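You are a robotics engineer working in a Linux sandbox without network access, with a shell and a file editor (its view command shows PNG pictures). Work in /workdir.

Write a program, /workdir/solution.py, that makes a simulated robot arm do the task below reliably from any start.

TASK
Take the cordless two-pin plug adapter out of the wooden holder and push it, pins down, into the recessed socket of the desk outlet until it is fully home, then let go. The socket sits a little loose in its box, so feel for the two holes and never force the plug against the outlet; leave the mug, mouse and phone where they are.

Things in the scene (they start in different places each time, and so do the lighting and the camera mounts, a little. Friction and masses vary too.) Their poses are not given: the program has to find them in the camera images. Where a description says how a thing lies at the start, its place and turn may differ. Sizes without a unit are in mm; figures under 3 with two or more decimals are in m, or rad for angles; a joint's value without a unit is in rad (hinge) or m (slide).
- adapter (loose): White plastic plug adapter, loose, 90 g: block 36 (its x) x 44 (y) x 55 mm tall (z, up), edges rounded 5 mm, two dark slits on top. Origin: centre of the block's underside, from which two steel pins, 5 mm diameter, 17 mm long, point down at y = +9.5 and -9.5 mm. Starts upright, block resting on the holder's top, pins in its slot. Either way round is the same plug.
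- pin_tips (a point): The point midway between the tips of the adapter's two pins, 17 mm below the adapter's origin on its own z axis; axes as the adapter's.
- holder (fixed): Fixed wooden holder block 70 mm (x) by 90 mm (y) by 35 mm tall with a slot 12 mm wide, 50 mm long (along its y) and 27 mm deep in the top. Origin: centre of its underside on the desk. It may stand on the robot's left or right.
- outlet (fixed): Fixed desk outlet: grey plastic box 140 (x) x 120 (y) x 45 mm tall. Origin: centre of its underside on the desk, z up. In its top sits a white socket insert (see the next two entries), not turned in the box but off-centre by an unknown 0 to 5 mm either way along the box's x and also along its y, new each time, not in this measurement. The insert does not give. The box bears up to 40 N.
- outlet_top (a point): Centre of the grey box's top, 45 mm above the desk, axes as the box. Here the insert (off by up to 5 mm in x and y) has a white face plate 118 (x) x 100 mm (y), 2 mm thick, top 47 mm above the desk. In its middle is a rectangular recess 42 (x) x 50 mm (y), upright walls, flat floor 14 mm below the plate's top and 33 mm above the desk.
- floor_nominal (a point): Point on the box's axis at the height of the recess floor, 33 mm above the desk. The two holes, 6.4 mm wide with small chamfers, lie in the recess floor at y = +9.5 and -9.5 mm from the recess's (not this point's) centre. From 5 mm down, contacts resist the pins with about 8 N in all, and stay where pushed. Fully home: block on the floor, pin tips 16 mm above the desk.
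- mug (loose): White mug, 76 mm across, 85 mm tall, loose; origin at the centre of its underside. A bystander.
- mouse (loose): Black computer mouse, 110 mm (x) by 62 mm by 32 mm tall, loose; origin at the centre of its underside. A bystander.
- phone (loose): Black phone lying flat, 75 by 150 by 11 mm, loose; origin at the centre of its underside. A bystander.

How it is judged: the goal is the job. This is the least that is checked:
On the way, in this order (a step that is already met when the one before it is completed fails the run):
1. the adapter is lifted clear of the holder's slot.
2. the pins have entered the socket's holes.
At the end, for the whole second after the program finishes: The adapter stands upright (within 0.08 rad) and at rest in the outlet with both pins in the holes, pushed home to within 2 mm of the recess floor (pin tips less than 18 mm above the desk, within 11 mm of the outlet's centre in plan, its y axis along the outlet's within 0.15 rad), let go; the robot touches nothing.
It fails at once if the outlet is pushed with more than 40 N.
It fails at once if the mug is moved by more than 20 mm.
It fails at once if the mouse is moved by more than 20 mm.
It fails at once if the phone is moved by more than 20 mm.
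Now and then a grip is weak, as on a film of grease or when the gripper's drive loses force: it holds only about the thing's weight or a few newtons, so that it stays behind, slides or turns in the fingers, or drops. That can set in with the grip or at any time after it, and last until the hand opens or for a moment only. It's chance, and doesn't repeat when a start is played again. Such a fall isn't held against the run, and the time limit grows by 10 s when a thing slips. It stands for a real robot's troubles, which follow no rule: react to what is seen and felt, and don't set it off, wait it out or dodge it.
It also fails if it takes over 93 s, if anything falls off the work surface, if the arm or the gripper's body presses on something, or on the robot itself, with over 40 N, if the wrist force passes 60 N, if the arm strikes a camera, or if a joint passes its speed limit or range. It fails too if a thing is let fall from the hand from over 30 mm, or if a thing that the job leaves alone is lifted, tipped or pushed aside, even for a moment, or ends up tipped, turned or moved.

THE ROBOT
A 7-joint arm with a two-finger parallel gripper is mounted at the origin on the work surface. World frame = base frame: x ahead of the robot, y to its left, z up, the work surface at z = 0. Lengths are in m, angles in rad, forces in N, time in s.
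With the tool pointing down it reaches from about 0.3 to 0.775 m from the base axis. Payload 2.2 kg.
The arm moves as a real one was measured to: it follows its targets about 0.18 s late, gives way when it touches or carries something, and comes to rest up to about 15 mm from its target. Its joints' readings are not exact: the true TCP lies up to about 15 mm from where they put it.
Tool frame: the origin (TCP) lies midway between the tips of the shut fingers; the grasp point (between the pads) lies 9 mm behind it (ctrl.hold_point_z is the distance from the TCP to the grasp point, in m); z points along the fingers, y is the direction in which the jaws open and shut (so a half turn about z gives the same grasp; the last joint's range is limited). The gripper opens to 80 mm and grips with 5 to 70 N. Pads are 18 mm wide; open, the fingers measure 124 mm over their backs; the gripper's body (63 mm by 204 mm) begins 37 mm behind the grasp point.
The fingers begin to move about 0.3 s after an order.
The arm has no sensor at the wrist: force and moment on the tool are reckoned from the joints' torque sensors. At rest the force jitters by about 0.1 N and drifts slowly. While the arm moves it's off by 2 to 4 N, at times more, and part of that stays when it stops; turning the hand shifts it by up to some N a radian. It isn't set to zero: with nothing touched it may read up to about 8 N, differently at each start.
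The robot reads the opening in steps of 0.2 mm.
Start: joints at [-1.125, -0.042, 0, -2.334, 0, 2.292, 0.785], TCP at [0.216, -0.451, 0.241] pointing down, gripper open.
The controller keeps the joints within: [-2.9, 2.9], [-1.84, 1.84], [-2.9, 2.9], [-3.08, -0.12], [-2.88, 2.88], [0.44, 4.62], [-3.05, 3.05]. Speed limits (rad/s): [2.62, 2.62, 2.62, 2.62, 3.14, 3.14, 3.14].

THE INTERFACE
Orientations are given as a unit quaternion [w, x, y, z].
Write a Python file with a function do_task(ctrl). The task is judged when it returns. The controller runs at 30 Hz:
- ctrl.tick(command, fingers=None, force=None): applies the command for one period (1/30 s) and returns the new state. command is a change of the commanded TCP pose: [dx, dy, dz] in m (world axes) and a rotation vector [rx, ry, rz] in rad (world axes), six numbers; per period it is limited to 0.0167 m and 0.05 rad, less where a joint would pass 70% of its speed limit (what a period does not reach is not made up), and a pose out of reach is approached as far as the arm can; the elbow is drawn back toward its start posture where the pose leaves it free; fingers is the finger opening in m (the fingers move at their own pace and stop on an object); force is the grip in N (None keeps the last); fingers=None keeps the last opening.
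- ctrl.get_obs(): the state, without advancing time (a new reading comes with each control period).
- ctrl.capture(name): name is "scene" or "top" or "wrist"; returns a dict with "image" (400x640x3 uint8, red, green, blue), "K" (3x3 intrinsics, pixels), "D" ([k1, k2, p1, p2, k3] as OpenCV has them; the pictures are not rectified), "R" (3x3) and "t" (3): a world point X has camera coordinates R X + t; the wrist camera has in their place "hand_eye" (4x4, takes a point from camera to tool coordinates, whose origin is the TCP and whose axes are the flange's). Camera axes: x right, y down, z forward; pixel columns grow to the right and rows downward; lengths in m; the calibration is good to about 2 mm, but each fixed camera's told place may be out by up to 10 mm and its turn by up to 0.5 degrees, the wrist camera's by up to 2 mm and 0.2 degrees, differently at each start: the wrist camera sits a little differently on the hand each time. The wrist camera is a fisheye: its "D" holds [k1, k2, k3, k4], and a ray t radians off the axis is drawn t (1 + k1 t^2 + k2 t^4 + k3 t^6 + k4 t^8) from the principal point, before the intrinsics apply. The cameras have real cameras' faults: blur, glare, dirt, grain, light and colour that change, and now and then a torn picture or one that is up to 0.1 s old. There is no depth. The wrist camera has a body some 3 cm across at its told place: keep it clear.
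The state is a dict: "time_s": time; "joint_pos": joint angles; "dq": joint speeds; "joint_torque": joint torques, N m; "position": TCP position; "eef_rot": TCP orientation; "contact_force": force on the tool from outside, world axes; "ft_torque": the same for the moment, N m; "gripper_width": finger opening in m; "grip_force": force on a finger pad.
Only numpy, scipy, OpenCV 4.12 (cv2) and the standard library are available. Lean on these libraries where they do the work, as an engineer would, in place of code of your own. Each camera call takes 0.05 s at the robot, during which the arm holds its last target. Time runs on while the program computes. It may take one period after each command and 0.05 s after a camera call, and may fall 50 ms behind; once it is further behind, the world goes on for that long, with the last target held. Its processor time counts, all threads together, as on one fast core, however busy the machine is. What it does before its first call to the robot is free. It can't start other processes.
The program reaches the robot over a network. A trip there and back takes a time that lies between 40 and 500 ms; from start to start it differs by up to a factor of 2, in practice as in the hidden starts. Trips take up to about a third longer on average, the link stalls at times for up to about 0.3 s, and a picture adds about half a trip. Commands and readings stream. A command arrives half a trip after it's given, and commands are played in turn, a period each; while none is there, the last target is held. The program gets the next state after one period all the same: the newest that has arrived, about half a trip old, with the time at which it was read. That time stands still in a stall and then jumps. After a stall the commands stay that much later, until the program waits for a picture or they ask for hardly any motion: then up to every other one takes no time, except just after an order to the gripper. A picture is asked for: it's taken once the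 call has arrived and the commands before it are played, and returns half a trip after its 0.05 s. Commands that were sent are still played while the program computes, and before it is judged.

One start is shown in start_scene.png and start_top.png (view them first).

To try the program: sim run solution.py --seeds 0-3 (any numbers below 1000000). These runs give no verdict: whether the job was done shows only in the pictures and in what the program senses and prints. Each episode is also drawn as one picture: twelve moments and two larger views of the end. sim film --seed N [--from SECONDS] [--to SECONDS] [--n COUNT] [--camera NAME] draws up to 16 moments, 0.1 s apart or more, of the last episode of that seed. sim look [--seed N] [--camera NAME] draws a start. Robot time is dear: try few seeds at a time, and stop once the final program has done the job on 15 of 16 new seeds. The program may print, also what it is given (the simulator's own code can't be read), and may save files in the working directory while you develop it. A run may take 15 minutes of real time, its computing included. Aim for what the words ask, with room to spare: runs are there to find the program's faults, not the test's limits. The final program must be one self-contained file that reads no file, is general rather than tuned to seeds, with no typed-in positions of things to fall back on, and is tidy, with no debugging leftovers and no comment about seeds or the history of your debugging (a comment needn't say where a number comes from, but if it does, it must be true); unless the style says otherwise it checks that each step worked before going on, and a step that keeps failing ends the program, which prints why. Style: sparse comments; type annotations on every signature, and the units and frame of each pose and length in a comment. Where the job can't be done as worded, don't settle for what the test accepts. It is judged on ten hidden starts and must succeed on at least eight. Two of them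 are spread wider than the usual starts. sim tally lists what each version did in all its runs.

View /workdir/start_scene.png

View /workdir/start_top.png

```bash
cd /workdir; ls -la; sim --help; sim run --help; sim film --help; sim look --help; nproc; python3 -V
```

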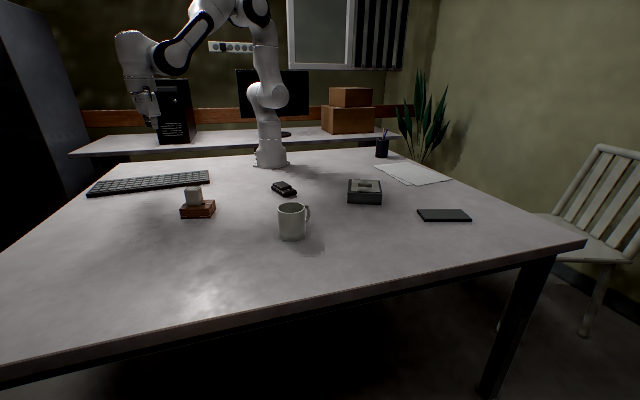

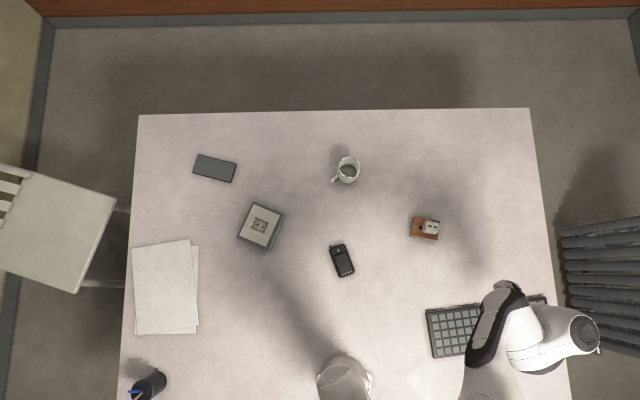

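```text
total 520
drwxr-xr-x  3 agent agent   4096 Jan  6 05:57 .
drwxr-xr-x 23 root  root    4096 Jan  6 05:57 ..
drwxr-xr-x  2 agent agent   4096 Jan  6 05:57 pics
-rw-r--r--  1 agent agent 241499 Jan  1  1970 start_scene.png
-rw-r--r--  1 agent agent 276022 Jan  1  1970 start_top.png
usage: sim [-h] {run,look,film,tally} ...

positional arguments:
  {run,look,film,tally}

options:
  -h, --help            show this help message and exit
usage: sim run [-h] [--seeds SEEDS] [--film] program

positional arguments:
  program

options:
  -h, --help     show this help message and exit
  --seeds SEEDS
  --film
usage: sim film [-h] [--seed SEED] [--from START] [--to STOP] [--n N]
                [--camera CAMERA]

options:
  -h, --help       show this help message and exit
  --seed SEED
  --from START
  --to STOP
  --n N
  --camera CAMERA
usage: sim look [-h] [--seed SEED] [--camera CAMERA]

options:
  -h, --help       show this help message and exit
  --seed SEED
  --camera CAMERA
4
Python 3.13.15
```

```bash
cd /workdir; for s in 1 2 3 4 5 6; do sim look --seed $s --camera top; done; sim look --seed 1 --camera wrist; ls pics; sim tally; python3 -c "import matplotlib, PIL"; python3 -c "import cv2,scipy;print(cv2.__version__,scipy.__version__)"
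```

```text
picture: /workdir/pics/look_1.png
picture: /workdir/pics/look_2.png
picture: /workdir/pics/look_3.png
picture: /workdir/pics/look_4.png
picture: /workdir/pics/look_5.png
picture: /workdir/pics/look_6.png
picture: /workdir/pics/look_7.png
look_1.png
look_2.png
look_3.png
look_4.png
look_5.png
look_6.png
look_7.png
no runs yet
4.12.0 1.16.1
Traceback (most recent call last):
  File "<string>", line 1, in <module>
    import matplotlib, PIL
ModuleNotFoundError: No module named 'matplotlib'
```

```bash
cd /workdir; python3 -c "
import cv2,numpy as np
im=[cv2.imread(f'pics/look_{i}.png') for i in range(1,8)]
print([i.shape for i in im])
cv2.imwrite('m.png',np.vstack([np.hstack(im[i:i+2]) for i in (0,2,4)]))"
```

View /workdir/m.png

View /workdir/pics/look_7.png

```text
[(400, 640, 3), (400, 640, 3), (400, 640, 3), (400, 640, 3), (400, 640, 3), (400, 640, 3), (400, 640, 3)]
```

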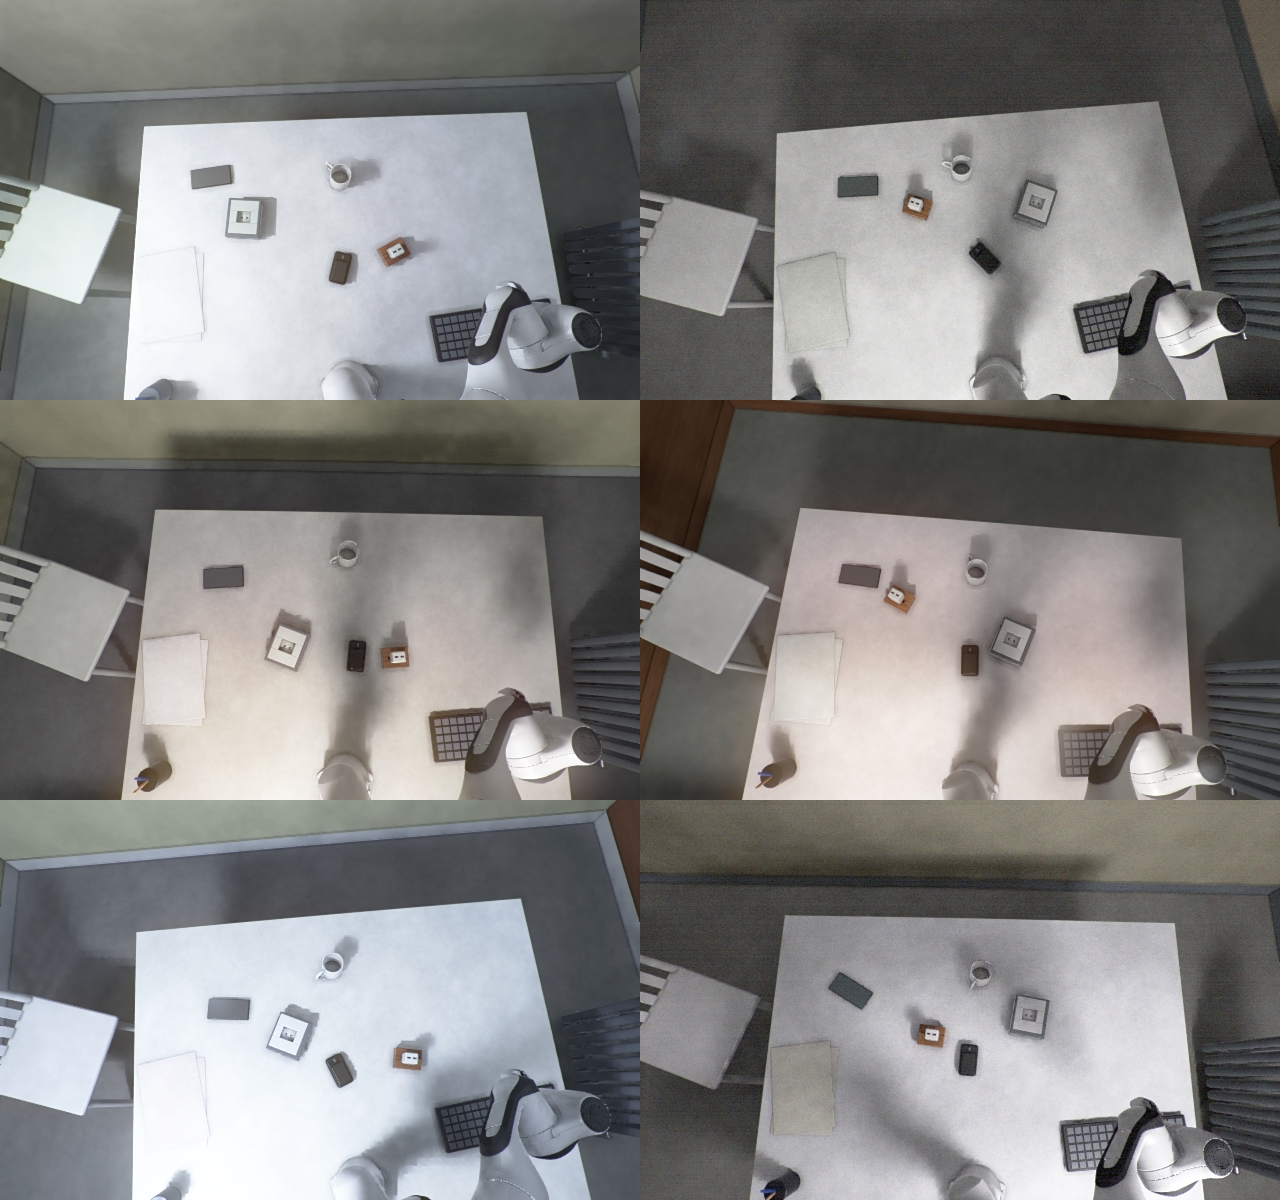

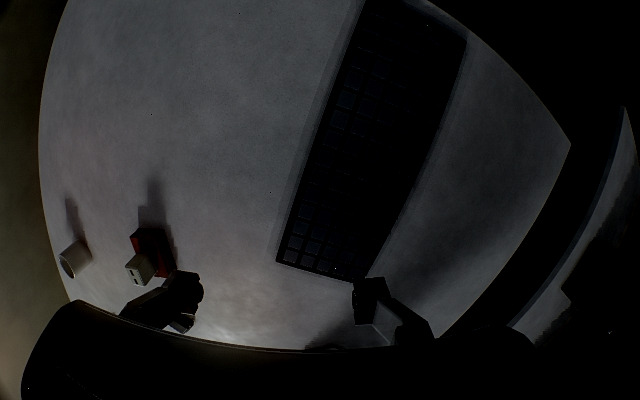

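```bash
cd /workdir; mkdir -p d; cat > p0.py <<'E'
import numpy as np, pickle, time
def do_task(ctrl):
    np.set_printoptions(precision=4,suppress=True)
    o=ctrl.get_obs(); print(o, ctrl.hold_point_z, [a for a in dir(ctrl) if a[0]!='_'])
    out={}
    for n in ('top','scene','wrist'):
        c=ctrl.capture(n); out[n]=c
        print(n,{k:v for k,v in c.items() if k!='image'}, ctrl.get_obs()['time_s'])
    out['obs']=o
    pickle.dump(out,open(f'/workdir/d/s_{time.time():.2f}.pkl','wb'))
E
sim run p0.py --seeds 1-2; ls d
```

```text
seed 1: ran (2.63 s)
  peaks (forces smoothed over 0.04 s; joint_speed as a share of its limit): {'wrist_N': 0.07, 'joint_speed': 0.0}
  printed:
    {'time_s': 0.0, 'joint_pos': array([-1.1251, -0.0423,  0.0001, -2.3358,  0.    ,  2.2924,  0.7854]), 'dq': array([-0.0023,  0.0001,  0.0027,  0.0023,  0.0018,  0.0019,  0.0008]), 'joint_torque': array([  0.6385, -27.1776,   0.6839,  20.5955,   0.5219,   2.1525,
            -0.0306]), 'position': array([ 0.2153, -0.4506,  0.2408]), 'eef_rot': array([-0.0003,  0.8459, -0.5333, -0.0005]), 'contact_force': array([-0.1259, -2.7137, -0.7753]), 'ft_torque': array([-0.0078,  0.007 , -0.0407]), 'grip_force': 0.0, 'gripper_width': 0.080504} 0.0088 ['Unreachable', 'capture', 'get_obs', 'hold_point_z', 'tick']
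    top {'K': array([[361.8417,   0.    , 319.4333],
           [  0.    , 361.3667, 198.2333],
           [  0.    ,   0.    ,   1.    ]]), 'D': array([-0.0513,  0.063 , -0.0003,  0.0013, -0.0217]), 'R': array([[-0.0377, -0.9992, -0.0123],
           [-0.9744,  0.0395, -0.2213],
           [ 0.2216,  0.0037, -0.9751]]), 't': array([0.1115, 0.604 , 1.1849])} 0.2917
    scene {'K': array([[274.5926,   0.    , 319.5   ],
           [  0.    , 274.5926, 199.5   ],
           [  0.    ,   0.    ,   1.    ]]), 'D': array([-0.0091,  0.0116,  0.    ,  0.    ,  0.    ]), 'R': array([[ 0.3496,  0.9368,  0.0109],
           [ 0.3521, -0.1206, -0.9281],
           [-0.8682,  0.3283, -0.3721]]), 't': array([-0.2965, -0.1617,  1.3791])} 0.7583
    wrist {'K': array([[247.428,   0.   , 318.264],
           [  0.   , 247.496, 201.052],
           [  0.   ,   0.   ,   1.   ]]), 'D': array([-0.0237,  0.0026, -0.002 ,  0.0001]), 'hand_eye': array([[-0.    , -0.9251, -0.3796,  0.0834],
           [ 1.    , -0.0001,  0.0002,  0.0222],
           [-0.0002, -0.3796,  0.9251, -0.0919],
           [ 0.    ,  0.    ,  0.    ,  1.    ]])} 1.2167
seed 2: ran (2.18 s)
  peaks (forces smoothed over 0.04 s; joint_speed as a share of its limit): {'wrist_N': 0.07, 'joint_speed': 0.0}
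  printed:
    {'time_s': 0.0, 'joint_pos': array([-1.1251, -0.0423,  0.0001, -2.3358, -0.    ,  2.2924,  0.7854]), 'dq': array([ 0.0016,  0.0011,  0.0014, -0.0019,  0.0015,  0.0005, -0.0001]), 'joint_torque': array([  0.0408, -28.1587,   0.0222,  22.0482,   0.3227,   2.5381,
            -0.0352]), 'position': array([ 0.2153, -0.4506,  0.2408]), 'eef_rot': array([-0.0003,  0.8459, -0.5333, -0.0005]), 'contact_force': array([-0.1373, -0.2026, -2.7584]), 'ft_torque': array([ 0.0791, -0.2035,  0.0095]), 'grip_force': 0.0, 'gripper_width': 0.080504} 0.0088 ['Unreachable', 'capture', 'get_obs', 'hold_point_z', 'tick']
    top {'K': array([[361.8417,   0.    , 319.4333],
           [  0.    , 361.3667, 198.2333],
           [  0.    ,   0.    ,   1.    ]]), 'D': array([-0.0513,  0.063 , -0.0003,  0.0013, -0.0217]), 'R': array([[-0.0924, -0.9957,  0.0014],
           [-0.9712,  0.0899, -0.2205],
           [ 0.2194, -0.0217, -0.9754]]), 't': array([0.1279, 0.613 , 1.1947])} 0.2583
    scene {'K': array([[274.5926,   0.    , 319.5   ],
           [  0.    , 274.5926, 199.5   ],
           [  0.    ,   0.    ,   1.    ]]), 'D': array([-0.0091,  0.0116,  0.    ,  0.    ,  0.    ]), 'R': array([[ 0.3039,  0.9525, -0.0189],
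           [ 0.3758, -0.1381, -0.9164],
           [-0.8754,  0.2714, -0.3999]]), 't': array([-0.2524, -0.1805,  1.4014])} 0.525
    wrist {'K': array([[247.428,   0.   , 318.264],
           [  0.   , 247.496, 201.052],
           [  0.   ,   0.   ,   1.   ]]), 'D': array([-0.0237,  0.0026, -0.002 ,  0.0001]), 'hand_eye': array([[-0.    , -0.9251, -0.3796,  0.0834],
           [ 1.    , -0.0001,  0.0002,  0.0222],
           [-0.0002, -0.3796,  0.9251, -0.0919],
           [ 0.    ,  0.    ,  0.    ,  1.    ]])} 0.7917
2 run
s_1799215155.45.pkl
s_1799215155.64.pkl
```

```bash
cd /workdir; cat > t0.py <<'E'
import pickle,glob,cv2,numpy as np
ims=[]
for f in sorted(glob.glob('d/s_*.pkl')):
    d=pickle.load(open(f,'rb')); c=d['top']
    xs,ys=np.meshgrid(np.arange(.85,.2,-.001),np.arange(.5,-.5,-.001),indexing='ij')
    P=np.stack([xs,ys,xs*0+.04],-1).reshape(-1,3)
    uv=cv2.projectPoints(P,cv2.Rodrigues(c['R'])[0],c['t'],c['K'],c['D'])[0].reshape(*xs.shape,2).astype('f4')
    ims.append(cv2.remap(c['image'],uv,None,cv2.INTER_CUBIC)[...,::-1])
cv2.imwrite('m.png',np.vstack(ims))
E
python3 t0.py
```

View /workdir/m.png

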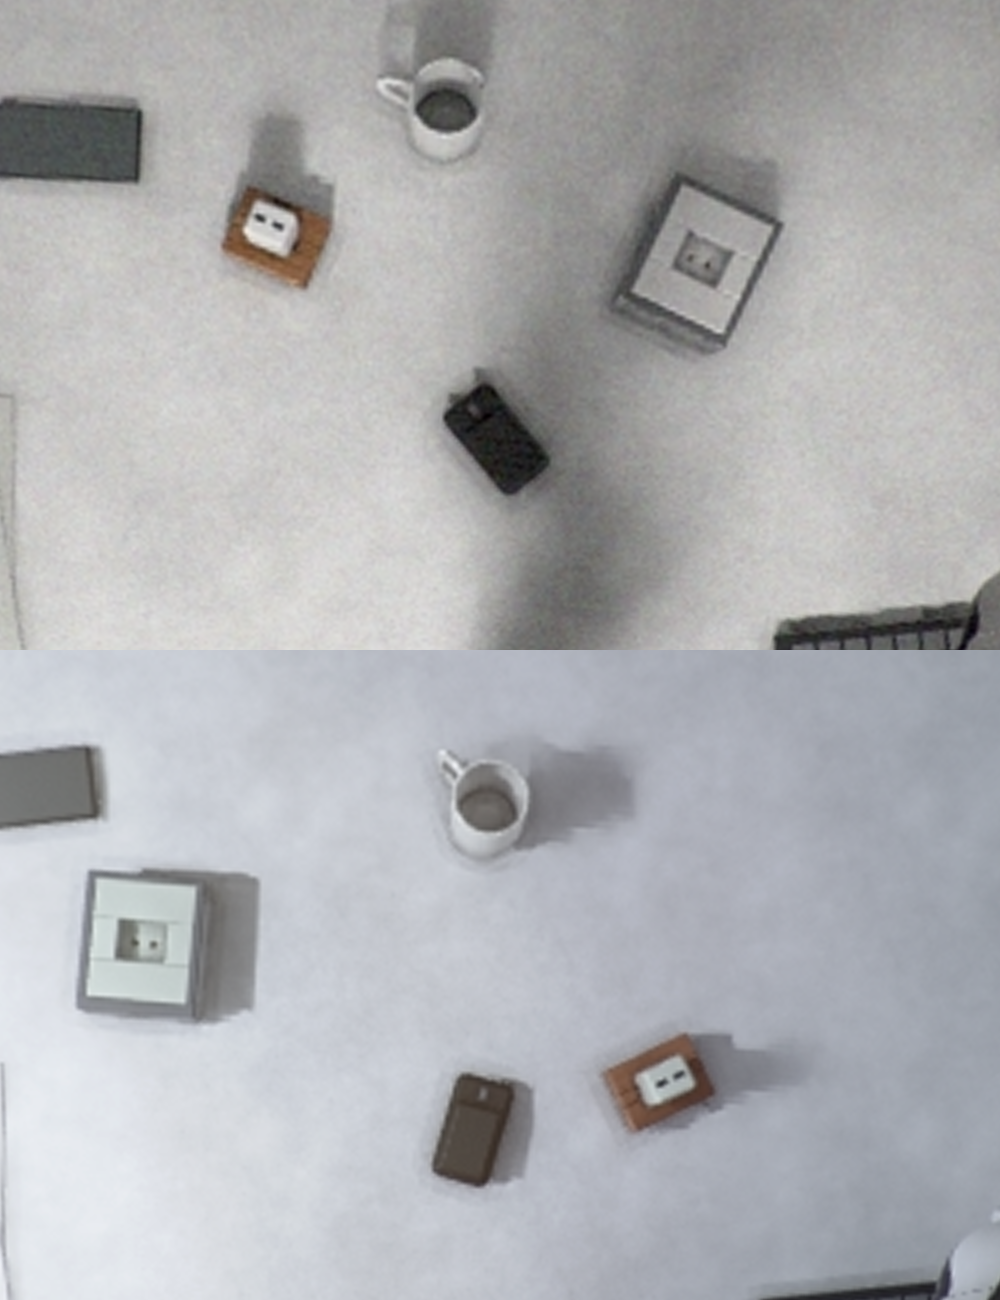

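```bash
cd /workdir; cat > base.py <<'E'
import cv2
import numpy as np
from scipy.spatial.transform import Rotation as Rot
cv2.setNumThreads(1)
DT=1/30
def pose(p,R):
    T=np.eye(4);T[:3,:3]=R;T[:3,3]=p;return T
def rz(a): return Rot.from_rotvec([0,0,a]).as_matrix()
def down(yaw): return rz(yaw)@np.diag([1.,-1,-1])
CELL=.003
def plan_view(shot,z):
    xs,ys=np.meshgrid(np.arange(.15,.9,CELL),np.arange(-.6,.6,CELL),indexing='ij')
    c=np.stack([xs,ys,np.full_like(xs,z)],-1)@shot['R'].T+shot['t']
    x,y=c[...,0]/c[...,2],c[...,1]/c[...,2]
    k1,k2,p1,p2,k3=shot['D'];r=x*x+y*y;g=1+r*(k1+r*(k2+r*k3));K=shot['K']
    u=K[0,0]*(x*g+2*p1*x*y+p2*(r+2*x*x))+K[0,2];v=K[1,1]*(y*g+2*p2*x*y+p1*(r+2*y*y))+K[1,2]
    return cv2.remap(shot['image'].astype('f4'),u.astype('f4'),v.astype('f4'),cv2.INTER_LINEAR,borderMode=cv2.BORDER_REPLICATE),xs,ys
def rect(sx,sy,yaw,n=34):
    x,y=np.mgrid[-n:n+1,-n:n+1]*CELL
    u,v=np.cos(yaw)*x+np.sin(yaw)*y,-np.sin(yaw)*x+np.cos(yaw)*y
    return (np.clip((sx/2-abs(u))/CELL+.5,0,1)*np.clip((sy/2-abs(v))/CELL+.5,0,1)).astype('f4')
def mean(img,k): return cv2.filter2D(img,-1,k/k.sum())
def find_outlet(shot):
    im,xs,ys=plan_view(shot,.046);g=np.log(im.mean(2)+10)
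    best=(-9,)
    for yaw in np.arange(-np.pi/2,np.pi/2,np.pi/24):
        box,plate,rec=rect(.14,.12,yaw),rect(.118,.1,yaw),rect(.042,.05,yaw)
        w=box;t=plate-.6*rec;t=(t-(t*w).sum()/w.sum())*w
        var=mean(g*g,w)-mean(g,w)**2
        s=cv2.filter2D(g,-1,t)/np.sqrt((np.maximum(var,0)+.003)*w.sum()*(t*t).sum())
        i=np.unravel_index(s.argmax(),s.shape)
        if s[i]>best[0]: best=(s[i],xs[i],ys[i],yaw)
    return best
def find_holder(shot):
    im,xs,ys=plan_view(shot,.035);g=(im[...,0]-im[...,2])/(im.sum(2)+60)
    best=(-9,)
    for yaw in np.arange(-np.pi/2,np.pi/2,np.pi/24):
        top,core,ring=rect(.07,.09,yaw,24),rect(.036,.044,yaw,24),rect(.1,.12,yaw,24)
        wood=mean(g,top-core)
        s=2*wood-mean(g,ring-top)-mean(g,core)
        i=np.unravel_index(s.argmax(),s.shape)
        if s[i]>best[0]: best=(s[i],xs[i],ys[i],yaw)
    return best
class Arm:
    def __init__(s,ctrl):
        s.c=ctrl;s.o=ctrl.get_obs();s.cmd=s.T();s.log=[]
    def T(s): return pose(s.o['position'],Rot.from_quat(s.o['eef_rot'],scalar_first=True).as_matrix())
    def step(s,T=None,**k):
        T=s.cmd if T is None else T
        d=np.r_[T[:3,3]-s.cmd[:3,3],Rot.from_matrix(T[:3,:3]@s.cmd[:3,:3].T).as_rotvec()]
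        s.o=s.c.tick(d,**k);s.cmd=T.copy();s.log.append((s.cmd,s.o))
    def move(s,T,v=.3,w=.9):
        A=s.cmd.copy();d=T[:3,3]-A[:3,3];r=Rot.from_matrix(T[:3,:3]@A[:3,:3].T).as_rotvec()
        n=int(max(np.linalg.norm(d)/v*1.5,np.linalg.norm(r)/w*1.5,np.sqrt(np.linalg.norm(d)*6/1.5),.1)/DT)+1
        for i in range(1,n+1):
            u=i/n;u=u*u*(3-2*u)
            s.step(pose(A[:3,3]+u*d,Rot.from_rotvec(u*r).as_matrix()@A[:3,:3]))
    def wait(s,t,**k):
        for i in range(int(t/DT)): s.step(**k)
E
cat > t0.py <<'E'
import pickle,glob,time
from base import *
for f in sorted(glob.glob('d/s_*.pkl')):
    d=pickle.load(open(f,'rb')); c=d['top'];t=time.time()
    print(np.round(find_outlet(c),3),np.round(find_holder(c),3),time.time()-t)
E
python3 t0.py
cat > body.py <<'E'
import pickle,time
def do_task(ctrl):
    np.set_printoptions(precision=4,suppress=True)
    a=Arm(ctrl);top=ctrl.capture('top');O=find_outlet(top);H=find_holder(top);print(O,H)
    shots=[]
    def snap(n):
        a.wait(.8);c=ctrl.capture('wrist');a.wait(.1);c['T']=a.T();c['name']=n;c['o']=a.o;shots.append(c)
        print(n,round(a.o['time_s'],2),(a.T()-a.cmd)[:3,3]*1e3,Rot.from_matrix(a.T()[:3,:3]@a.cmd[:3,:3].T).as_rotvec(),a.o['contact_force'])
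    def at(X,z,dx=0): return pose(np.array([X[1],X[2],z])+rz(X[3])@[dx,0,0],down(X[3]))
    a.move(at(O,.2));snap('o200')
    a.move(at(O,.13));snap('o130')
    a.move(at(O,.09));snap('o90')
    a.move(at(O,.2))
    a.move(at(H,.2));snap('h200')
    a.move(at(H,.13));snap('h130')
    a.move(at(H,.13,-.04));snap('h130b')
    pickle.dump(dict(top=top,O=O,H=H,shots=shots,log=a.log),open(f'/workdir/d/a_{time.time():.2f}.pkl','wb'))
E
cat base.py body.py > p1.py
```

```text
[ 0.837  0.591 -0.201 -0.393] [ 0.221  0.618  0.225 -0.393] 1.999370813369751
[ 0.825  0.558  0.357 -0.131] [ 0.214  0.42  -0.162  0.393] 1.8766794204711914
```

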